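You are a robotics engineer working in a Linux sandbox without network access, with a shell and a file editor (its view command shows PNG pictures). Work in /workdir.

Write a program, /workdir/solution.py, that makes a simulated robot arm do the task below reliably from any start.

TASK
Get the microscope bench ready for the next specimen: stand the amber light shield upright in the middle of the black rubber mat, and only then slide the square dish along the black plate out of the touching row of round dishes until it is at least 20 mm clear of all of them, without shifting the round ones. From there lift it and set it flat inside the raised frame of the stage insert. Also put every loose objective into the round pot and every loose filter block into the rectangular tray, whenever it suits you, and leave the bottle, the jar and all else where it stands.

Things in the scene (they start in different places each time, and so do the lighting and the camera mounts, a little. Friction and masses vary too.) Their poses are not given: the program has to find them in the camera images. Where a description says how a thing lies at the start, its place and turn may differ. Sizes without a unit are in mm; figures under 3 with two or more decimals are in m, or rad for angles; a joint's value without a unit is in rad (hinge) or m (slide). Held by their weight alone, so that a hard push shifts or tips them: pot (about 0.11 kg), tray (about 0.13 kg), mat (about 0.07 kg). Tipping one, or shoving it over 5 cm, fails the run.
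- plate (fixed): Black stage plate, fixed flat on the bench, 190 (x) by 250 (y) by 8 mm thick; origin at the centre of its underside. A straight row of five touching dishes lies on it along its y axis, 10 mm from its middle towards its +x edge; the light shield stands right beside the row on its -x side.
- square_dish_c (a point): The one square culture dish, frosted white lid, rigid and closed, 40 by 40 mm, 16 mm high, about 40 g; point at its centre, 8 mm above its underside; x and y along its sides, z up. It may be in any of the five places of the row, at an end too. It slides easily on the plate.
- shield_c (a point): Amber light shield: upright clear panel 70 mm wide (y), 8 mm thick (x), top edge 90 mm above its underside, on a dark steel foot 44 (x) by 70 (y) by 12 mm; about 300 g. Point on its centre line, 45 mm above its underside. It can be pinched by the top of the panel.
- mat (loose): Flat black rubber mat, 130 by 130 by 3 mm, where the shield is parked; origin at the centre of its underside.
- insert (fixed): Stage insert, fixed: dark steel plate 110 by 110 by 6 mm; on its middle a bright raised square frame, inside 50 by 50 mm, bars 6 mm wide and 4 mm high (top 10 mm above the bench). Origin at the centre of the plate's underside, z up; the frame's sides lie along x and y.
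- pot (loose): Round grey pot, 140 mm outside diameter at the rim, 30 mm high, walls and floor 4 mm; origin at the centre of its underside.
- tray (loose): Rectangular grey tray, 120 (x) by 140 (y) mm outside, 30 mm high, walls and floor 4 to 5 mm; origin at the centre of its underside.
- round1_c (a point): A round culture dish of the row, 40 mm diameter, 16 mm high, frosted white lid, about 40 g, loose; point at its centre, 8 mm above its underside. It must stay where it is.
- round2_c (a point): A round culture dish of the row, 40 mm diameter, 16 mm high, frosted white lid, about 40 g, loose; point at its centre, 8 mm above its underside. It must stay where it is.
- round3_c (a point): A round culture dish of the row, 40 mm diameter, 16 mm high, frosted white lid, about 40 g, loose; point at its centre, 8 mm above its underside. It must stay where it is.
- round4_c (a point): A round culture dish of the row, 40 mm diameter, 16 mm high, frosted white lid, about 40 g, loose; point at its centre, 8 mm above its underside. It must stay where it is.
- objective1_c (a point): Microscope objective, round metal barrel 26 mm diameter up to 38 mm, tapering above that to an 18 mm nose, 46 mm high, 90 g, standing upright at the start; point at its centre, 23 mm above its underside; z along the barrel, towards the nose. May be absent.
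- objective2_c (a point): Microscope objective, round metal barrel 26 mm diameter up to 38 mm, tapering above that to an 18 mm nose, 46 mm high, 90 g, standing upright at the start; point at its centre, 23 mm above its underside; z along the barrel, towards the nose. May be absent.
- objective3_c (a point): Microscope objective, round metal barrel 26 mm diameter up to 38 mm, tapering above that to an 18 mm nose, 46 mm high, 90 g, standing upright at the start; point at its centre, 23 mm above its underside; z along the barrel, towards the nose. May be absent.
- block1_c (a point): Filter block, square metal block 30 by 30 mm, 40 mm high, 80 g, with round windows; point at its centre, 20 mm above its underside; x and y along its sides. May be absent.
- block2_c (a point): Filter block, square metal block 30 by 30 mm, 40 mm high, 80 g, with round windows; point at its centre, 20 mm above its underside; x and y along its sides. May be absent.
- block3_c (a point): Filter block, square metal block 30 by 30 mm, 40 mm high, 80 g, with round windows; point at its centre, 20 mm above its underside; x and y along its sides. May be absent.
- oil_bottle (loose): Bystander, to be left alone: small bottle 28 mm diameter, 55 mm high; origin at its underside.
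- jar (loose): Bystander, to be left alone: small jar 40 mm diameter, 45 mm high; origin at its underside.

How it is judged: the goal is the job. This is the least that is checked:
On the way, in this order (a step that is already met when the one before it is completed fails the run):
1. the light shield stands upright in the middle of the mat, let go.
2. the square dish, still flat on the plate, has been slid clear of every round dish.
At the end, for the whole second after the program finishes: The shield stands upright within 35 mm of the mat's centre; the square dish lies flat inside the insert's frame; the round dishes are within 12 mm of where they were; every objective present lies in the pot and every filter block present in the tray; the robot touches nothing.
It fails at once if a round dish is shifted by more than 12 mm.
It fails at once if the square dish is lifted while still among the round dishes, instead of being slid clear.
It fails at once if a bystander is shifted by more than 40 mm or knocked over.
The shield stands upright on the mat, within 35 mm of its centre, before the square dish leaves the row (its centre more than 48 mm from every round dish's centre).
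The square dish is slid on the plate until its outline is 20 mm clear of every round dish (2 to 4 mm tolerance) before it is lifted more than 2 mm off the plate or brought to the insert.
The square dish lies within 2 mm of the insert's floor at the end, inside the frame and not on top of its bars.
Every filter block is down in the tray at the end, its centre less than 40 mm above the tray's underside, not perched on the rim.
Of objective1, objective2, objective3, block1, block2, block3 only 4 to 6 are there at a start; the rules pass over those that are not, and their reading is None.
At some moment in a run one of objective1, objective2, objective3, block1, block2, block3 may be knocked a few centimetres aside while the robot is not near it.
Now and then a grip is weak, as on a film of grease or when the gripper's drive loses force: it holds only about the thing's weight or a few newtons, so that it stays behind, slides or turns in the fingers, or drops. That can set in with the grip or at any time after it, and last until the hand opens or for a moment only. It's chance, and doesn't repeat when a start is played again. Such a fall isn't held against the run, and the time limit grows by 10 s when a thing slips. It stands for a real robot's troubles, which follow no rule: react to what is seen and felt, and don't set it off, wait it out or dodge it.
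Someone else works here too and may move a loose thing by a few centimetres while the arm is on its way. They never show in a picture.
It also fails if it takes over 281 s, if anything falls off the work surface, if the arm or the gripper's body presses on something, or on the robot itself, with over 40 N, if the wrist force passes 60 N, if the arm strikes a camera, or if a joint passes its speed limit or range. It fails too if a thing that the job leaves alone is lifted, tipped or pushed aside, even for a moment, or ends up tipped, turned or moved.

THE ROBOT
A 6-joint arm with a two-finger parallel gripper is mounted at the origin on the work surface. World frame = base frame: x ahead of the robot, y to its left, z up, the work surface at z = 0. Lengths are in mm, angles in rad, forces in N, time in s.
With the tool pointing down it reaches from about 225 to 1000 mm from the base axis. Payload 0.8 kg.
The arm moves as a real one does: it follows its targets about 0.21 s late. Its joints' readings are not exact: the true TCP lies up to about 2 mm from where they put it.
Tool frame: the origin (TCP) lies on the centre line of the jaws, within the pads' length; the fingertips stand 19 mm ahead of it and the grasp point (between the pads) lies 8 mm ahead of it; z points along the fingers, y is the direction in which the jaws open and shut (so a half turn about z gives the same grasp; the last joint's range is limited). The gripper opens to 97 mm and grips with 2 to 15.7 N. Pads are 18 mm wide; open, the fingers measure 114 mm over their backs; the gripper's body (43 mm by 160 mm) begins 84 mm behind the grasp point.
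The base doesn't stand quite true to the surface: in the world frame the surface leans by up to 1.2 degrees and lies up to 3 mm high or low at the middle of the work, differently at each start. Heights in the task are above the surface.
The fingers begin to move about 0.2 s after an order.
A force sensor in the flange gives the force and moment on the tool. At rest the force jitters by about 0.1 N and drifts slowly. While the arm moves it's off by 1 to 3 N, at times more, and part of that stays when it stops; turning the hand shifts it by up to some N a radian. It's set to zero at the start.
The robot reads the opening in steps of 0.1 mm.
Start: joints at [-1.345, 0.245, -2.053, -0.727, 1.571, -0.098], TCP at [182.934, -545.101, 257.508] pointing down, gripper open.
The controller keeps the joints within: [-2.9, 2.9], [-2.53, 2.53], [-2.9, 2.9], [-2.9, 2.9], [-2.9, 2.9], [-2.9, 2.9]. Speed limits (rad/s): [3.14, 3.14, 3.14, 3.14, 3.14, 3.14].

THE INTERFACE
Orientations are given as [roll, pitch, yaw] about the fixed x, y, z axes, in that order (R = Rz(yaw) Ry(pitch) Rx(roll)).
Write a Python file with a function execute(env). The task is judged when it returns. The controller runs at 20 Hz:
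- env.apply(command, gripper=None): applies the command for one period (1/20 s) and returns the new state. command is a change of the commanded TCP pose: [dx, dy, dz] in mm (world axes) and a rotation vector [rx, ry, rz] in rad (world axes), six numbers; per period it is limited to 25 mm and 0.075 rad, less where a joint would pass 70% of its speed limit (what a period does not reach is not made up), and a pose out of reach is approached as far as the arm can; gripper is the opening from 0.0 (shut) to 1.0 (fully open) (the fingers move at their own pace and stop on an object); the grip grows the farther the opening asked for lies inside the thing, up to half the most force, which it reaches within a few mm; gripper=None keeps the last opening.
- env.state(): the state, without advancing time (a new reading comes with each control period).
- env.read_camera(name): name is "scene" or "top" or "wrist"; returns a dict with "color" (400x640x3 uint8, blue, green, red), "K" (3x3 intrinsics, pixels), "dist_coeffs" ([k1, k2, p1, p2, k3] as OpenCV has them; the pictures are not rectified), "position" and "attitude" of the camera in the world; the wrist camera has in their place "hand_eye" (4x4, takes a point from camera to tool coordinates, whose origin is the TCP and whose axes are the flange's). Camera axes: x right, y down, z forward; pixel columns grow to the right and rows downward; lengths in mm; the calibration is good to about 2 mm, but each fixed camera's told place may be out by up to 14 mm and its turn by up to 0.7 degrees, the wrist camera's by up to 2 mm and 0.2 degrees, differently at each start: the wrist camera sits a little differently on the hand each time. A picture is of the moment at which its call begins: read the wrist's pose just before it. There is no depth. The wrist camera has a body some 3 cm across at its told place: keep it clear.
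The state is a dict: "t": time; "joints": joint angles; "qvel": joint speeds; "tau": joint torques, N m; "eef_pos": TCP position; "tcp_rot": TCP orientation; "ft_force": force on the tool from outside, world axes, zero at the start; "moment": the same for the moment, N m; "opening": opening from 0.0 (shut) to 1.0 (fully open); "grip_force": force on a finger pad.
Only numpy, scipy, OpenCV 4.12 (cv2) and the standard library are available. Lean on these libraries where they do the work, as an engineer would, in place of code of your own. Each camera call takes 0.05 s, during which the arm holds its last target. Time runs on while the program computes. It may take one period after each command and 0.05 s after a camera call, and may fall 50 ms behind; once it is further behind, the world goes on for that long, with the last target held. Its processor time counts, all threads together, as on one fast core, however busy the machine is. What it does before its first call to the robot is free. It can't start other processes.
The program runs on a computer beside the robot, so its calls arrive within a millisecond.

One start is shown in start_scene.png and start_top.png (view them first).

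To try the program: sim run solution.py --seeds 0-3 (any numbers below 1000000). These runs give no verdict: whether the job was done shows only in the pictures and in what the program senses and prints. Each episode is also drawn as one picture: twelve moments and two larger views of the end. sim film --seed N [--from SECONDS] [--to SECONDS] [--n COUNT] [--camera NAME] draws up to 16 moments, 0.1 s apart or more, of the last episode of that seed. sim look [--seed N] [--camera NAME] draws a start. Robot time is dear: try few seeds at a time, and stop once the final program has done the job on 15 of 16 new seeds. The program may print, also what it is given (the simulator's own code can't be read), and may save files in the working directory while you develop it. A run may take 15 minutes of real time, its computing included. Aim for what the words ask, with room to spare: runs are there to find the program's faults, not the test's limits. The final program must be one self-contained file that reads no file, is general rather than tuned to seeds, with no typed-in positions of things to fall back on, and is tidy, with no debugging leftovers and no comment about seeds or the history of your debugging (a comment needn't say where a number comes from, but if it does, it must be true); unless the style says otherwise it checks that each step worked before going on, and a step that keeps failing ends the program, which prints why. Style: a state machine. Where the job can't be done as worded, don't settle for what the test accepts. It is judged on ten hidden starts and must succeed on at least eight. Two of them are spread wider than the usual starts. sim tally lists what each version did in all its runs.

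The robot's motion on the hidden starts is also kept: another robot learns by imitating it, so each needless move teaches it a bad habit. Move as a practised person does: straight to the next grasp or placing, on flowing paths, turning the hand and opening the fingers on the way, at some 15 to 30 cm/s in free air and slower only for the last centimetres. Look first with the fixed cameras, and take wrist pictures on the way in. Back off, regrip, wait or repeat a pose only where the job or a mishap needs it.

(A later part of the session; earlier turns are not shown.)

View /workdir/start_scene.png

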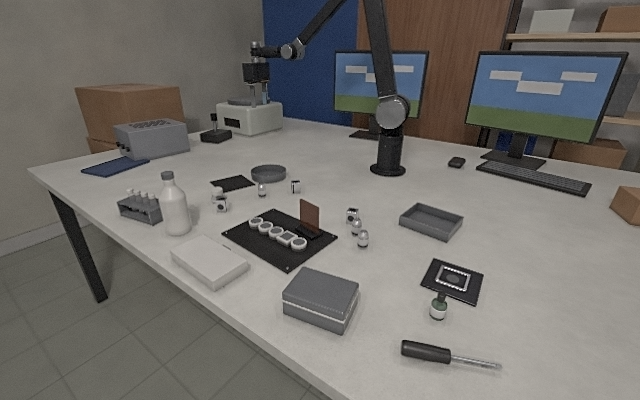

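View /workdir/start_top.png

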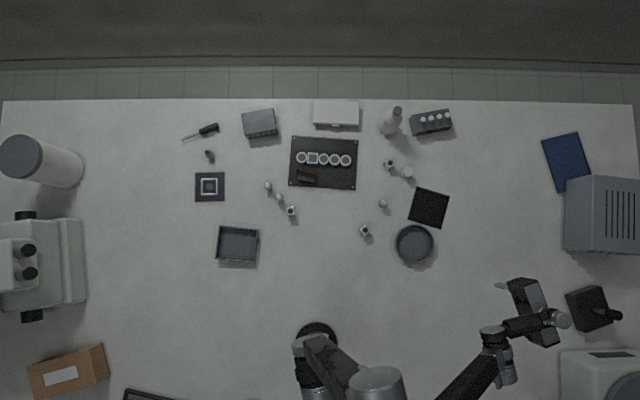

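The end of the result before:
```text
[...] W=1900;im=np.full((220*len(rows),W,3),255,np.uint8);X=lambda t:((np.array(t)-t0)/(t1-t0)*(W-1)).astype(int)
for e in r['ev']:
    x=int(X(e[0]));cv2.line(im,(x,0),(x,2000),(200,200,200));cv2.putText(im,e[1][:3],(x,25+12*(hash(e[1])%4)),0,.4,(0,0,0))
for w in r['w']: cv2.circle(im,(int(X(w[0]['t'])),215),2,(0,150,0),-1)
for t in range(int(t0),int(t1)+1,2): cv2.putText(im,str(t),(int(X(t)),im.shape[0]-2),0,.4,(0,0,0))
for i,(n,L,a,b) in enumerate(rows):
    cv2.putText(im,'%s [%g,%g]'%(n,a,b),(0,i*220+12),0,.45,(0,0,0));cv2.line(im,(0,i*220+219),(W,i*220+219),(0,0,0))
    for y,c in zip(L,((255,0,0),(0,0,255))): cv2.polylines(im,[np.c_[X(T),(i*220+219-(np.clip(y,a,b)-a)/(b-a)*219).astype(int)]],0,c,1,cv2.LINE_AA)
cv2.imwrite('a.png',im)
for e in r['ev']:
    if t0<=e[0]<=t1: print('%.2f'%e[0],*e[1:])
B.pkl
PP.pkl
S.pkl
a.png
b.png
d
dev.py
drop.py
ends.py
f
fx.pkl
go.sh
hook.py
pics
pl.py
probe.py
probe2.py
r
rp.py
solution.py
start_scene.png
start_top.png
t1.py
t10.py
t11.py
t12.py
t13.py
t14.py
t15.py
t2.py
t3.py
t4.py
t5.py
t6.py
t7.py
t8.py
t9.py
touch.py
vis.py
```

```bash
cd /workdir && sed -n 308,430p solution.py
```

```bash
cd /workdir && sed -n 684,1010p solution.py
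```

```bash
cd /workdir && sed -n '1011,$p' solution.py
```

```text
        normal[np.einsum("ij,ij->i", normal, aside - at) < 0] *= -1
        return points, normal, length / length.sum(), bright.any(axis=1)

    def share(self, shape, origin, yaw):
        """How much of a model is in view."""
        points, _, weight, _ = self.edges(shape, origin, yaw)
        return float(self.sample(self.valid, points) @ weight)

    def match(self, shape, origin, yaw, offsets, coarse):
        """For each offset of the model: its support by the picture's edges, and the share in view."""
        points, normal, weight, signed = self.edges(shape, origin, yaw)
        nx, ny = normal.T
        wanted = np.stack([nx * signed, ny * signed, (nx * nx - ny * ny) * ~signed, 2 * nx * ny * ~signed], -1)
        local = ((points - self.position) @ self.rotation).astype(np.float32)
        shift = (offsets @ self.rotation).astype(np.float32)
        u, v = self.pixels(*(shift[:, None, i] + local[None, :, i] for i in range(3)))
        seen = cv2.remap(self.valid, u, v, cv2.INTER_NEAREST) * weight.astype(np.float32)
        found = cv2.remap(self.field(shape.channel, coarse), u, v, cv2.INTER_LINEAR)
        support = np.einsum("mnk,nk->mn", found, wanted.astype(np.float32))
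        return np.einsum("mn,mn->m", support, seen), seen.sum(axis=1)


class Fit:
    def __init__(self, kind, score, origin, yaw):
        self.kind, self.score, self.origin, self.yaw = kind, score, origin, yaw

    @property
    def margin(self):
        return self.score - SHAPES[self.kind].good


def score_table(views, shape, origin, yaws, offsets, coarse):
    sums = np.array([np.sum([view.match(shape, origin, yaw, offsets, coarse) for view in views], axis=0)
                     for yaw in yaws])
    return sums[:, 0] / np.maximum(sums[:, 1], 0.6 * len(views))


def best_fit(views, kind, origin, yaws, offsets, coarse=True):
    table = score_table(views, SHAPES[kind], origin, yaws, offsets, coarse)
    i, j = np.unravel_index(table.argmax(), table.shape)
    return Fit(kind, float(table[i, j]), origin + offsets[j], yaws[i])


def polish(views, fit, step=3.0, rounds=3):
    for _ in range(rounds):
        step /= 2
        yaws = SHAPES[fit.kind].yaws_near(fit.yaw, 1.5 * step)
        fit = best_fit(views, fit.kind, fit.origin, yaws, disc(2.6 * step, step), coarse=False)
    return fit


def scan(views, kinds, cells, least, step=3.0, coarse=True, spacing=30.0):
    """Picture work: the things of these kinds that stand on any of the cells, best first."""
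    peaks = []
    tiles = np.floor(cells[:, :2] / (24 * step)) @ (1, 1000)
    for tile in np.unique(tiles):
        places = cells[tiles == tile]
        middle = places.mean(axis=0)
        for kind in kinds:
            yaws = SHAPES[kind].yaws(2 * step)
            table = score_table(views, SHAPES[kind], middle, yaws, places - middle, coarse)
            best = table.max(axis=0)
            while best.max() > (0.45 if coarse else 0.7) * least(kind):
                j = best.argmax()
                peaks.append(Fit(kind, best[j], places[j], yaws[table[:, j].argmax()]))
                best[np.linalg.norm(places - places[j], axis=1) < spacing] = 0
            yield
    fits = []
    for peak in sorted(peaks, key=lambda fit: -fit.score):
        rivals = [fit for fit in fits if apart(fit.origin, peak.origin) < spacing]
        if all(fit.kind != peak.kind or fit.score < least(fit.kind) for fit in rivals) and len(fits) < 80:
            fits.append(polish(views, peak, step))
            yield
    kept = []
    for fit in sorted(fits, key=lambda fit: least(fit.kind) - fit.score):
        if fit.score >= least(fit.kind) and all(apart(fit.origin, other.origin) > spacing for other in kept):
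            kept.append(fit)
    return kept


# ---------------------------------------------------------------------------- what is where

class Thing:
    def __init__(self, kind, origin, yaw):
        self.kind, self.origin, self.yaw = kind, np.array(origin, float), yaw
        self.sightings = 0            # by the wrist camera
        self.votes = {}
        self.seen_at, self.seen_from = -np.inf, None
        self.misses = 0               # pictures in a row that should have shown it and didn't
        self.lost = False
        self.settled = False          # seen again where it was expected, so neither rolling nor a stray match
        self.track = object()         # stays the same while the thing stays in one place
        self.stowed = False           # has been seen to be where it belongs
        self.tries = 0
        self.bumps = []               # hand yaws at which the fingers hit something
        self.in_hand = None           # while held: its x and y in the hand's frame, how far it hangs, its turn

    @property
    def shape(self):
        return SHAPES[self.kind]

    @property
    def name(self):
        return self.kind.split()[0]

    @property
    def top(self):
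        return self.origin[2] + self.shape.size[2]

    def local(self, points):
        return turn(np.asarray(points)[..., :2] - self.origin[:2], -self.yaw)

    def distance(self, points):
        """Level distance from the thing's footprint, negative inside."""
        local = self.local(points)
        if not self.shape.period:
            return np.linalg.norm(local, axis=-1) - self.shape.radius
        excess = np.abs(local) - self.shape.size[:2] / 2
        return np.linalg.norm(np.maximum(excess, 0), axis=-1) + np.minimum(excess.max(axis=-1), 0)

    def gap(self, points):
        """Like distance, but a container counts with its wall only."""
        half_wall = {"pot": 4.5, "tray": 2.5}.get(self.kind)
```

```text
        """Picture work: bring what is known up to date with a wrist picture, the things in focus first."""
        rest = sorted(self.things, key=lambda thing: (thing.kind not in FIXTURES, apart(thing.origin, focus[-1].origin)))
        for thing in focus + [thing for thing in rest if thing not in focus]:
            if thing is not self.held and thing in self.things:
                yield from self.follow(view, thing, thing in focus)
        self.calibration.update()
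        yield
        if self["plate"].sightings and view.position[2] > 200:
            cells = self.free_cells(view, self.cells[np.linalg.norm(self.cells - view.position * (1, 1, 0), axis=1)
                                                       < 1.1 * view.position[2]])
            fits = yield from scan([view], SMALL, cells, lambda kind: SHAPES[kind].good + 0.08)
            self.add_small([fit for fit in fits if view.share(SHAPES[fit.kind], fit.origin, fit.yaw) > 0.9])

    def follow(self, view, thing, in_focus):
        """Picture work: find one known thing again, where it was or else nearby."""
        if thing.kind not in FIXTURES and not any(other.sightings for other in self.all(*FIXTURES)):
            return
        share, fits, whole = view.share(thing.shape, thing.origin, thing.yaw), [], view.valid
        if share > 0.4:
            view.valid = whole.copy()
            view.hide([solid for other in self.standing(thing) if self.may_hide(view, other, thing)
                       for solid in other.solids()])
            share = view.share(thing.shape, thing.origin, thing.yaw)
            if share > (0.45 if in_focus else 0.7):
                fits = self.fits_in_place(view, thing, in_focus)
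            view.valid = whole
        if fits:
            fit = max(fits, key=lambda fit: fit.margin)
            # A thing that was seen before and is just where it was needs less proof.
            familiar = thing.settled and not thing.lost and apart(fit.origin, thing.origin) < 4
            if fit.margin >= -0.07 * familiar:
                self.accept(view, thing, fit, fits, share)
                yield
                return
            yield
        if thing.lost or fits and (in_focus or share > 0.85):
            thing.misses += 1
            if thing.kind not in ("plate", "insert", "round"):
                yield from self.recover(view, thing)

    @staticmethod
    def may_hide(view, other, thing):
        if other.kind in FIXTURES or other.top < thing.top - 20 or other.kind in DISHES:
            return False
        return thing.kind in FIXTURES or apart(other.origin, view.position) < apart(thing.origin, view.position)

    @staticmethod
    def fits_in_place(view, thing, in_focus):
        kinds, radius = [thing.kind], 10 if thing.sightings else 18
        if thing.kind in FIXTURES:
            if not thing.sightings or thing.kind in ("mat", "pot", "tray"):
                radius = 48
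        elif thing.sightings < 3:
            kinds = next((group for group in (SMALL, DISHES) if thing.kind in group), kinds)
        fits = []
        for kind in kinds:
            shape = SHAPES[kind]
            any_turn = kind.split()[0] in PARTS and (in_focus or len(kinds) > 1)
            yaws = shape.yaws(5) if any_turn else shape.yaws_near(thing.yaw, 3)
            fits.append(polish([view], best_fit([view], kind, thing.origin, yaws, disc(radius, 3))))
        if thing.sightings and thing.kind in FIXTURES:
            unmoved = polish([view], Fit(thing.kind, 0.0, thing.origin, thing.yaw), 2.0)
            if unmoved.score > fits[0].score - 0.06:
                return [unmoved]
        return fits

    def accept(self, view, thing, fit, rivals, share):
        """Take a sighting as the thing's new pose."""
        for rival in rivals:
            thing.votes[rival.kind] = thing.votes.get(rival.kind, 0) + rival.margin
        if len(rivals) > 1:
            fit = max(rivals, key=lambda rival: thing.votes[rival.kind])
        shift = (fit.origin - thing.origin) * (1, 1, 0)
        if thing.kind in FIXTURES and not thing.sightings:
            if thing.kind == "plate" or not any(other.sightings for other in self.things):
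                self.mounts = [(rotation, position + shift) for rotation, position in self.mounts]
                for other in self.things:
                    other.origin = other.origin + shift * (not other.sightings)
        elif np.linalg.norm(shift) > 10:
            thing.track = object()
            if thing.kind in ("mat", "pot", "tray"):
                for other in self.standing(thing):
                    if thing.distance(other.origin) < 0:
                        other.put(other.origin + shift, other.yaw)
        if thing.shape.period and fit.kind == thing.kind:
            fit.yaw = thing.yaw + wrap(fit.yaw - thing.yaw, thing.shape.period)
        thing.kind, thing.origin, thing.yaw = fit.kind, fit.origin, fit.yaw
        thing.sightings, thing.misses, thing.lost, thing.settled = thing.sightings + 1, 0, False, bool(rivals)
        thing.seen_at, thing.seen_from = view.time, view.tcp
        if share > (0.7 if thing.kind in FIXTURES else 0.9) and thing.kind in Calibration.NOISE:
            self.calibration.note(view, thing)
        self.version += 1

    def recover(self, view, thing):
        """Picture work: look around for a thing that isn't where it was, upright or not."""
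        kinds = SMALL if thing.name in SMALL and not thing.sightings else POSTURES.get(thing.name, (thing.kind,))
        for radius in (30, 110, 280) if thing.lost else (50, 110):
            cells = self.cells[np.linalg.norm(self.cells[:, :2] - thing.origin[:2], axis=1) < radius]
            if thing.kind not in FIXTURES:
                cells = self.free_cells(view, cells, thing, fixtures=False)
            fits = yield from scan([view], kinds, cells, lambda kind: SHAPES[kind].good + 0.04)
            fits = [fit for fit in fits if view.share(SHAPES[fit.kind], fit.origin, fit.yaw) > 0.7
                    and (thing.kind in FIXTURES or not self.is_stray(fit))]
            if fits and thing is not self.held:
                self.accept(view, thing, fits[0], [], 0.0)
                return
        if thing.name in SMALL and not thing.sightings and thing.misses >= 2:
            self.things.remove(thing)
            self.refuted.append(thing.origin)

    def is_stray(self, fit):
        """Whether a match has only caught the insert's frame or a container's wall."""
        if fit.kind == "square upturned" and apart(fit.origin, self["insert"].origin) < 45:
            return True
        thing = Thing(fit.kind, fit.origin, fit.yaw)
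        outline = turn(0.75 * thing.footprint(), fit.yaw) + fit.origin[:2]
        return any(box.gap(outline).min() < 0 for box in self.all("pot", "tray"))

    # ---- room for the hand

    def room(self, points, height, but):
        """For each set of level points at this height, the least gap to anything that stands up."""
        middle = points.reshape(-1, 2).mean(axis=0)
        gaps = [thing.gap(points).min(axis=-1) for thing in self.standing(but)
                if thing.top > max(height - 2, 10) and thing.distance(middle) < 180]
        return np.min(gaps + [np.full(len(points), 100.0)], axis=0)

    def hand_room(self, poses, openings, but):
        """For each hand pose: the gap round the fingers and body, that to unknown tall things,
        and the height of the floor under the fingertips."""
        body = np.r_[lattice((-22, 22), np.linspace(-80, 80, 7)), lattice((55, 88), (-35, -3))]
        body = np.array([turn(body, pose[3]) + pose[:2] for pose in poses])
        fingers = np.array([turn(lattice((-9, 0, 9), (-half - 8.5, -half, half, half + 8.5)), pose[3]) + pose[:2]
                            for pose, half in zip(poses, openings / 2)])
        gap = np.minimum(self.room(fingers, poses[0, 2], but), self.room(body, poses[0, 2] + 75, but))
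        clutter = self.clutter.query(body)[0].min(axis=1) if self.clutter else np.full(len(poses), 100.0)
        insert = self["insert"]
        frame = insert.top * (np.abs(insert.local(fingers)).max(axis=-1) < 33)
        return gap, clutter, np.maximum(self.floor(fingers), frame).max(axis=1)

    def heights_along(self, path, radius):
        """The top of the tallest thing within radius of each point of a path."""
        return np.max([thing.top * (thing.distance(path) < radius) for thing in self.standing()], axis=0)


# ---------------------------------------------------------------------------- the arm

def braking_speed(distance):
    """The speed from which the hand just stops within the distance."""
    brake = 0.8 * ACCELERATION
    return np.sqrt(2 * brake * abs(distance) + (brake * PERIOD) ** 2) - brake * PERIOD


class Arm:
    """Moves the hand by its velocity, so that goals can change on the way without a stop."""

    def __init__(self, env, bench):
        self.env, self.bench = env, bench
        self.state = env.state()
        self.plane = np.zeros(3)      # the bench's plane as used for moving; eases after the estimate
        self.pose = self.measured()
        self.velocity = np.zeros(4)
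        self.sent = self.state["eef_pos"].copy(), Rotation.from_euler("xyz", self.state["tcp_rot"])
        self.opening = MAX_OPENING
        self.landing = False
        self.work = None
        self.looked_at = -np.inf
        self.after_picture = False

    @property
    def now(self):
        return self.state["t"]

    @property
    def width(self):
        return self.state["opening"] * MAX_OPENING

    def measured(self):
        rotation, shift = Calibration.frame(self.plane)
        x, y, z = (self.state["eef_pos"] - shift) @ rotation
        azimuth = np.arctan2(y, x)
        return np.array([x, y, z - FINGERTIP, azimuth + wrap(self.state["tcp_rot"][2] - azimuth)])

    def solids(self):
        """Convex point sets that cover the hand and the arm."""
        x, y, z, _ = self.measured()
        hand = lattice((x - 95, x + 95), (y - 95, y + 95), (z, z + 420))
        return [hand, np.r_[hand[1::2], hand[::2] + 220 * UP, lattice((-150, 100), (-130, 130), (150, 800))]]

    def step(self, velocity, focus=None):
        """One period at (or on the way to) this velocity; then a wrist picture if there is a focus."""
        # The arm holds its target during a picture, so the periods before and after make up for it.
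        dt = PERIOD * (1.5 if focus or self.after_picture else 1.0)
        change = velocity - self.velocity
        for axes, limit in (([0, 1], ACCELERATION), ([2], ACCELERATION), ([3], ACCELERATION / TURN_RADIUS)):
            self.velocity[axes] += change[axes] * min(1.0, limit * dt / (np.linalg.norm(change[axes]) + 1e-9))
        self.pose, before = self.pose + self.velocity * dt, self.state
        self.send()
        self.after_picture = bool(focus)
        started = time.process_time()
        if self.bench.held and self.state["grip_force"] > 0.2:
            self.bench.held.move_with(self.measured())
        if focus:
            shot = self.env.read_camera("wrist")
            started = time.process_time()
            self.work = self.bench.study(self.bench.wrist_view(shot, self.state, before), focus)
            self.looked_at = self.now
        while self.work and time.process_time() - started < THINKING_TIME:
            if next(self.work, True):
                self.work = None

    def send(self):
        self.plane += 0.2 * (self.bench.calibration.values[:3] - self.plane)
        rotation, shift = Calibration.frame(self.plane)
        position = rotation @ (self.pose[:3] + FINGERTIP * UP) + shift
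        attitude = Rotation.from_matrix(rotation) * Rotation.from_euler("xyz", [HALF, 0, self.pose[3]])
        move, spin = position - self.sent[0], (attitude * self.sent[1].inv()).as_rotvec()
        swing = np.cross(position, move)[2] / (position[:2] @ position[:2])
        load = max(1.0, np.linalg.norm(move) / 24, np.linalg.norm(spin) / 0.072, abs(spin[2] - swing) / 0.1)
        move, spin = move / load, spin / load
        self.sent = self.sent[0] + move, Rotation.from_rotvec(spin) * self.sent[1]
        self.state = self.env.apply(np.r_[move, spin], float(np.clip(self.opening / MAX_OPENING, 0, 1)))
        if self.now > TIME_LIMIT:
            raise Failure("time is up")

    def level_velocity(self, goal, speed, free=np.inf):
        """Velocity straight to the goal's x, y and yaw, able to stop within free; and the time left."""
        error = (goal - self.pose) * (1, 1, 0, 1)
        length = max(np.hypot(*error[:2]), TURN_RADIUS * abs(error[3]), 1e-6)
        cruise = max(length - braking_distance(speed), 0)
        left = cruise / speed + np.sqrt(2 * (length - cruise) / (0.8 * ACCELERATION))
        return error / length * min(speed, braking_speed(min(length, free))), left

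    def straight(self, goal, speed):
        """Velocity along a straight line to the goal."""
        velocity, _ = self.level_velocity(goal, speed)
        climb = goal[2] - self.pose[2]
        velocity[2] = np.sign(climb) * min(speed, braking_speed(climb))
        return velocity

    def arc(self, goal, may_land, hover=0.0, wary=False):
        """Velocity on a path up, over whatever is in the way, and (once allowed) down to the goal."""
        held = self.bench.held
        hang, margin = (held.in_hand[2], 18.0) if held else (0.0, 10.0)
        radius = max(self.width / 2 + 12, held.shape.radius if held else 0) + 12
        distance = apart(goal, self.pose)
        along = np.linspace(0, 1, 2 + int(distance / 10))
        needed = self.bench.heights_along(self.pose[:2] + along[:, None] * (goal - self.pose)[:2], radius) + margin
        needed = np.maximum(needed, TRAVEL_HEIGHT * (along * distance > 50)) + hang
        # The hand trails its target, so the way across ends a little above the obstacles.
        floor = max(needed.max(), goal[2]) + 12 + hover

        off = distance + 40 * abs(goal[3] - self.pose[3])
        self.landing = may_land and off < (7 if self.landing else 3)
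        if self.landing:
            velocity, _ = self.level_velocity(goal, SPEED)
            drop = self.pose[2] - goal[2]
            wary = self.pose[2] < floor and (wary or self.pose[2] < floor - 12 and apart(self.measured(), goal) > 5.5)
            speed = min(LANDING_SPEED if wary else 130, braking_speed(drop), LANDING_SPEED + 3 * max(0, abs(drop) - 8))
            velocity[2] = -np.sign(drop) * (min(speed, 90) if floor - 12 < self.pose[2] < floor + 10 else speed)
            return velocity

        blocked = np.flatnonzero(needed > self.pose[2] + 0.12 * max(self.velocity[2], 0) + 4)
        velocity, left = self.level_velocity(goal, SPEED, along[blocked[0]] * distance if len(blocked) else np.inf)
        outward = self.pose[:2] / np.hypot(*self.pose[:2])
        if np.hypot(*self.pose[:2]) < 290 and distance > 100:
            velocity[:2] -= min(velocity[:2] @ outward, 0) * outward
        arch, sink = 22.0, 70.0
        climb = floor + min(arch, sink * left) - self.pose[2]
        velocity[2] = min(220, braking_speed(climb)) if climb > 0 else max(climb / max(left, 0.2), -200)
        if sink * left < arch and self.pose[2] > floor + 2:
            velocity[2] -= sink
        return velocity

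    def is_at(self, goal, within):
        return np.linalg.norm((self.measured() - goal) * (1, 1, 1, 40)) < within

    def recoil(self, back):
        """Give up the rest of a descent at once."""
        self.pose[2], self.velocity[2], self.landing = self.measured()[2] + back, 0.0, False


def braking_distance(speed):
    return speed ** 2 / (2 * 0.8 * ACCELERATION)


# ---------------------------------------------------------------------------- the job

class Job:
    """The state machine. Each state is a method that returns the next one."""

    def __init__(self, env):
        self.env = env
        self.bench = Bench()
        self.arm = Arm(env, self.bench)
        self.thing = None             # the thing being worked on
        self.goal = None              # hand pose last aimed at
        self.held_width = 0.0
        self.looked_again = 0

    def run(self):
        state = self.survey
        while state:
            state = state()

    def say(self, text):
        print(f"{self.arm.now:6.1f} s  {text}")

    def shots(self):
        return [self.env.read_camera(name) for name in ("top", "scene")]

    def setback(self, text):
        self.say(f"{self.thing.kind}: {text}")
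        self.thing.tries += 1
        if text == "touched":
            self.thing.bumps.append(self.goal[3])
        if self.thing.tries >= MAX_TRIES:
            raise Failure(f"the {self.thing.name} keeps failing ({text})")

    # ---- questions about the bench

    def is_home(self, thing):
        home = self.bench[HOMES[thing.name]]
        if thing.lost or not (thing.settled or thing.stowed):
            return False
        if thing.name == "shield":
            return apart(thing.origin, home.origin) < 25
```

```text
        if thing.name == "square":
            corners = home.local(turn(thing.footprint(), thing.yaw) + thing.origin[:2])
            return np.abs(corners).max() < (31 if thing.stowed else 25.5)
        return home.distance(thing.origin) < -12

    def row_gap(self):
        """Gap between the square dish and the nearest round one."""
        return min(self.bench["square"].distance(dish.origin) - 20 for dish in self.bench.all("round"))

    def cheapest(self, poses, openings, but, previous, extra, gap_limit=np.inf):
        """The pose with room for the hand that needs the least turning, and the room it has."""
        azimuth = np.arctan2(poses[:, 1], poses[:, 0])
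        poses[:, 3] = azimuth + wrap(poses[:, 3] - azimuth)
        gap, clutter, floor = self.bench.hand_room(poses, openings, but)
        gap, raised = np.minimum(gap, gap_limit), np.maximum(floor + 2.5 - poses[:, 2], 0)
        poses[:, 2] += raised
        cost = (extra + 0.5 * raised + np.abs(poses[:, 3] - previous[3]) + 0.3 * np.abs(poses[:, 3] - azimuth)
                + 0.3 * np.maximum(9 - gap, 0) + 1.0 * np.maximum(4 - gap, 0) + 0.05 * np.maximum(30 - clutter, 0)
                + 100 * (np.abs(poses[:, 3] - azimuth) > LAST_JOINT_RANGE))
        best = cost.argmin()
        return poses[best], gap[best]

    def grasp_pose(self, thing, previous):
        if thing.kind == "shield":
            yaws = thing.yaw + np.array([-QUARTER, QUARTER])
        elif thing.name == "square" and self.row_gap() < ROW_GAP:
            yaws = thing.yaw + wrap(self.bench["plate"].yaw - thing.yaw + QUARTER / 2) // QUARTER * QUARTER \
                + np.array([-QUARTER, QUARTER])
        elif thing.shape.period:
            yaws = thing.yaw + np.arange(4) * QUARTER
        else:
            yaws = previous[3] + np.arange(24) * FULL / 24
        if self.arm.landing:
            yaws = yaws[[np.abs(wrap(yaws - previous[3])).argmin()]]
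        poses = np.array([(*thing.origin + GRIP_HEIGHT[thing.kind] * UP, yaw) for yaw in yaws])
        widths = np.array([thing.width_across(yaw) for yaw in yaws])
        bumped = sum(np.abs(wrap(yaws - yaw, HALF)) < 0.6 for yaw in thing.bumps)
        return self.cheapest(poses, widths + GRASP_SPARE, thing, previous, 2.0 * (widths > widths.min()) + 8 * bumped)

    def place_pose(self, thing, previous):
        """The hand pose that sets the held thing down in its home."""
        home = self.bench[HOMES[thing.name]]
        spots, extra, yaws = np.zeros((1, 2)), np.zeros(1), home.yaw + np.arange(4) * QUARTER
        if home.kind in ("mat", "pot"):
            yaws = previous[3] + np.arange(12) * FULL / 12
        if home.kind in ("pot", "tray"):
            spots = np.r_[SLOTS[home.kind], disc(45, 15)[:, :2]]
            extra = 2.5 * (np.arange(len(spots)) >= 3)
        spots = turn(spots, home.yaw) + home.origin[:2]
        extra = extra + 0.01 * np.linalg.norm(spots - previous[:2], axis=1)
        if self.arm.landing:
            nearest = [np.linalg.norm(spots - previous[:2], axis=1).argmin()]
            spots, extra, yaws = spots[nearest], extra[nearest], yaws[[np.abs(wrap(yaws - previous[3])).argmin()]]
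        height = FLOORS[home.kind] + thing.in_hand[2] - 1
        poses = np.array([(*spot - turn(thing.in_hand[:2], yaw), height, yaw) for spot in spots for yaw in yaws])
        outlines = np.array([turn(thing.footprint(), yaw + thing.in_hand[3]) for yaw in yaws])
        outlines = (spots[:, None, None] + outlines).reshape(len(poses), -1, 2)
        gap = self.bench.room(outlines, FLOORS[home.kind] + 10, thing)
        return self.cheapest(poses, np.full(len(poses), self.held_width + RELEASE_SPARE), thing, previous,
                             np.repeat(extra, len(yaws)), gap)

    # ---- moves shared by the states

    def approach(self, target, aim):
        """Fly to the pose that aim gives, watching the target on the way. Returns how it ended."""
        arm, bench, started = self.arm, self.bench, self.arm.now
        version, waiting, settling, forces = None, 0.0, 0.0, []
        self.goal, arm.landing = arm.pose.copy(), False
        while arm.now - started < 15:
            if bench.held and arm.width < self.held_width - 3:
                return "dropped"
            if not bench.held and (target not in bench.all(*HOMES) or self.is_home(target)):
                return "needless"
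            if version != bench.version:
                version = bench.version
                self.goal, gap = aim(self.thing, self.goal)
            distance = apart(arm.pose, self.goal)
            if not bench.held and not arm.landing and (distance < 20 or np.hypot(*arm.velocity[:2]) > 80):
                arm.opening = target.width_across(self.goal[3]) + np.clip(gap + GRASP_SPARE / 2, 7, 24)

            sure = (target.seen_at > started and apart(target.seen_from, self.goal) < 130 and not target.misses
                    and target.settled and target.sightings > (target.name in PARTS))
            fallen = target.kind != target.name
            velocity = arm.arc(self.goal, may_land=sure and gap > (-2 if bench.held else -5),
                               hover=70.0 * (waiting > 1.2), wary=gap < 2 or bool(self.thing.bumps) or fallen)
            waiting += PERIOD * (distance < 10 and not arm.landing)
            if waiting > 3.5 or not bench.held and target.misses >= 2 and distance < 40 and not arm.work:
                return "no room" if sure else "not seen"

            forces.append(arm.state["ft_force"][2])
            if arm.landing and forces[-1] - np.median(forces[-12:]) > BUMP_FORCE:
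                arm.recoil(1.0 if bench.held else 10.0)
                return "touched"
            settling = settling + PERIOD if arm.landing and abs(arm.pose[2] - self.goal[2]) < 0.5 else 0.0
            if settling and arm.is_at(self.goal, 2.5 + 10 * max(0, settling - 0.25)):
                return "arrived"

            since = arm.now - arm.looked_at
            useful = not arm.landing or arm.measured()[2] > self.goal[2] + 30
            pause = 0.5 if distance > 200 else 0.3 if sure or distance > 100 else 0.15
            due = since > pause and (not arm.work or distance < 200 and not target.misses)
            arm.step(velocity, [target] if due and useful else None)
        return "not reached"

    def work_fingers(self, opening, done):
        """Hold the last goal while the fingers move, until done() says so."""
        arm = self.arm
        arm.opening, started, widths = opening, arm.now, [arm.width]
        while arm.now - started < 2:
            arm.step(arm.straight(self.goal, LANDING_SPEED))
            widths.append(arm.width)
            if done(arm.now - started > 0.3 and abs(widths[-1] - widths[-2]) < 0.15):
                return

    def watch(self, goal, focus, patience):
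        """Move to the goal, taking pictures, until the thing being worked on is seen. True if it was."""
        arm, thing, started = self.arm, self.thing, self.arm.now
        arm.work, arm.landing = None, False
        while not (thing.seen_at > started and thing.settled) and (arm.now - started < patience or arm.work):
            due = not arm.work and arm.now - arm.looked_at > 0.15 and arm.now - started < patience
            velocity = arm.straight(goal, 200) if apart(goal, arm.pose) < 5 else arm.arc(goal, False)
            arm.step(velocity, focus if due else None)
        return thing.seen_at > started and thing.settled

    # ---- states

    def survey(self):
        for attempt in range(3):
            try:
                self.bench.survey(self.shots())
                break
            except Failure:
                if attempt == 2:
                    raise
        self.arm.state = self.env.state()
        self.say("found " + ", ".join(thing.kind for thing in self.bench.all(*SMALL)))
        return self.choose

    def choose(self):
        """The shield first, then the dish, then the nearest part that the fingers have room for."""
        self.arm.landing = False
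        for thing in self.bench.all(*HOMES):
            thing.stowed = self.is_home(thing)
        left = [thing for thing in self.bench.all(*HOMES) if not thing.stowed]
        if not self.bench.all("square"):
            raise Failure("none of the dishes looks square")
        if not left:
            return self.look_over

        def cost(thing):
            gap = self.grasp_pose(thing, self.arm.pose)[1]
            return ({"shield": 0, "square": 1}.get(thing.name, 2), not thing.lost,
                    apart(thing.origin, self.arm.pose) + 100 * max(4 - gap, 0)
                    + 1000 * (len(thing.bumps) + thing.tries * (gap < 0)))

        self.thing = min(left, key=cost)
        return self.search if self.thing.lost else self.reach

    def reach(self):
        thing = self.thing
        outcome = self.approach(thing, self.grasp_pose)
        if outcome == "needless":
            return self.choose
        if outcome != "arrived":
            self.setback(outcome)
            thing.lost = outcome not in ("no room", "touched")
            return self.choose
        return self.slide if thing.name == "square" and self.row_gap() < ROW_GAP else self.grip

    def slide(self):
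        """Draw the dish out of the row with the fingers loosely round it, so that it can't be lifted."""
        arm, dish, plate = self.arm, self.thing, self.bench["plate"]
        x = plate.local(dish.origin)[0]
        way = turn((SLIDE_ENDS[int(x > 25)] - x, 0), plate.yaw)
        self.goal, arm.work, started = self.goal + (*way, 0, 0), None, arm.now
        arm.opening = dish.width_across(self.goal[3]) + 4
        while apart(arm.measured(), self.goal) > 8:
            if arm.now - started > 4:
                self.setback("the slide is blocked")
                dish.lost = True
                return self.choose
            arm.step(arm.straight(self.goal, SLIDE_SPEED))
        dish.put(dish.origin + (*way, 0), dish.yaw)
        return self.grip

    def grip(self):
        arm, thing = self.arm, self.thing
        width = thing.width_across(self.goal[3])
        self.work_fingers(width - 10, lambda still: still)
        arm.work, offset = None, np.zeros(2)
        if abs(arm.width - width) > 5:
            self.setback(f"the fingers closed to {arm.width:.0f} mm")
            self.work_fingers(max(width, arm.width) + RELEASE_SPARE, lambda still: still)
            thing.lost = True
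            return self.choose
        if thing.name == "square":
            started = arm.now
            arm.step(np.zeros(4), [thing])
            arm.work = None
            if thing.seen_at > started:
                offset = turn(thing.origin[:2] - arm.measured()[:2], -arm.measured()[3])
            if self.row_gap() < ROW_GAP:
                self.setback("not clear of the round dishes")
                self.work_fingers(width + RELEASE_SPARE, lambda still: still)
                return self.slide
        square_turn = np.round((thing.yaw - arm.measured()[3]) / QUARTER) * QUARTER
        thing.in_hand = (*offset, self.goal[2] - thing.origin[2], square_turn)
        thing.stowed, thing.bumps = False, []
        self.held_width, self.bench.held = arm.width, thing
        return self.carry

    def carry(self):
        arm, thing = self.arm, self.thing
        outcome = self.approach(self.bench[HOMES[thing.name]], self.place_pose)
        if outcome == "touched":
            # A thing that has crept down in the fingers lands early; a dish off its aim is on the frame.
            early, aside = arm.measured()[2] - self.goal[2], apart(arm.measured(), self.goal)
            if early < 9 and aside < 3 if thing.name == "square" else early < 21:
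                self.goal, outcome = arm.pose.copy(), "arrived"
        if outcome == "arrived":
            return self.release
        self.setback(outcome)
        if outcome != "dropped":
            return self.carry
        self.bench.held, thing.lost = None, True
        thing.put((*thing.origin[:2], self.bench.floor(thing.origin)), thing.yaw)
        return self.choose

    def release(self):
        arm, thing = self.arm, self.thing
        self.work_fingers(self.held_width + RELEASE_SPARE, lambda still: arm.width > self.held_width + 4)
        self.bench.held = None
        thing.put((*thing.origin[:2], FLOORS[HOMES[thing.name]]), thing.yaw)
        return self.check

    def check(self):
        """See, while the hand rises, that the thing has stayed where it belongs."""
        thing, home = self.thing, self.bench[HOMES[self.thing.name]]
        thing.lost = not self.watch(self.arm.pose + (0, 0, 90, 0), [home, thing], 1.5)
        if self.is_home(thing):
            self.say(f"{thing.kind}: placed ({home.kind})")
        else:
            self.setback(f"not seen in place ({home.kind})")
        return self.choose

    def search(self):
        """Look for a lost thing: from ever higher above where it was, then with the fixed cameras."""
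        arm, thing = self.arm, self.thing
        arm.opening = max(arm.opening, thing.width_across(arm.pose[3]) + GRASP_SPARE)
        for height, back, patience in ((thing.top + 35, 40, 1.5), (200, 100, 2.0), (260, -60, 2.5)):
            x, y = thing.origin[:2] - turn((back, 0), arm.pose[3])
            goal, focus = np.array([x, y, height, arm.pose[3]]), [*self.bench.all("pot", "tray"), thing]
            if self.watch(goal, focus, patience) or thing not in self.bench.things:
                return self.choose
        self.setback("not found")
        self.bench.look_far(self.shots(), POSTURES[thing.name], arm.solids())
        return self.choose

    def look_over(self):
        """With the hand clear of everything, make sure that nothing has been overlooked."""
        arm = self.arm
        goal = np.r_[arm.pose[:2], max(arm.pose[2], 110), arm.pose[3]]
        while abs(arm.pose[2] - goal[2]) > 0.5 or np.abs(arm.velocity).max() > 5:
            arm.step(arm.straight(goal, 200))
        if self.looked_again < 2 and len(self.bench.all(*PARTS)) < 6:
            self.looked_again += 1
            self.bench.look_far(self.shots(), SMALL, arm.solids())
        if not all(self.is_home(thing) for thing in self.bench.all(*HOMES)):
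            return self.choose
        if len(self.bench.all(*PARTS)) < 4:
            raise Failure("fewer than four objectives and blocks were found")
        self.say("done")
        return None


def execute(env):
    try:
        Job(env).run()
    except Failure as failure:
        print(f"stopped: {failure}")
```

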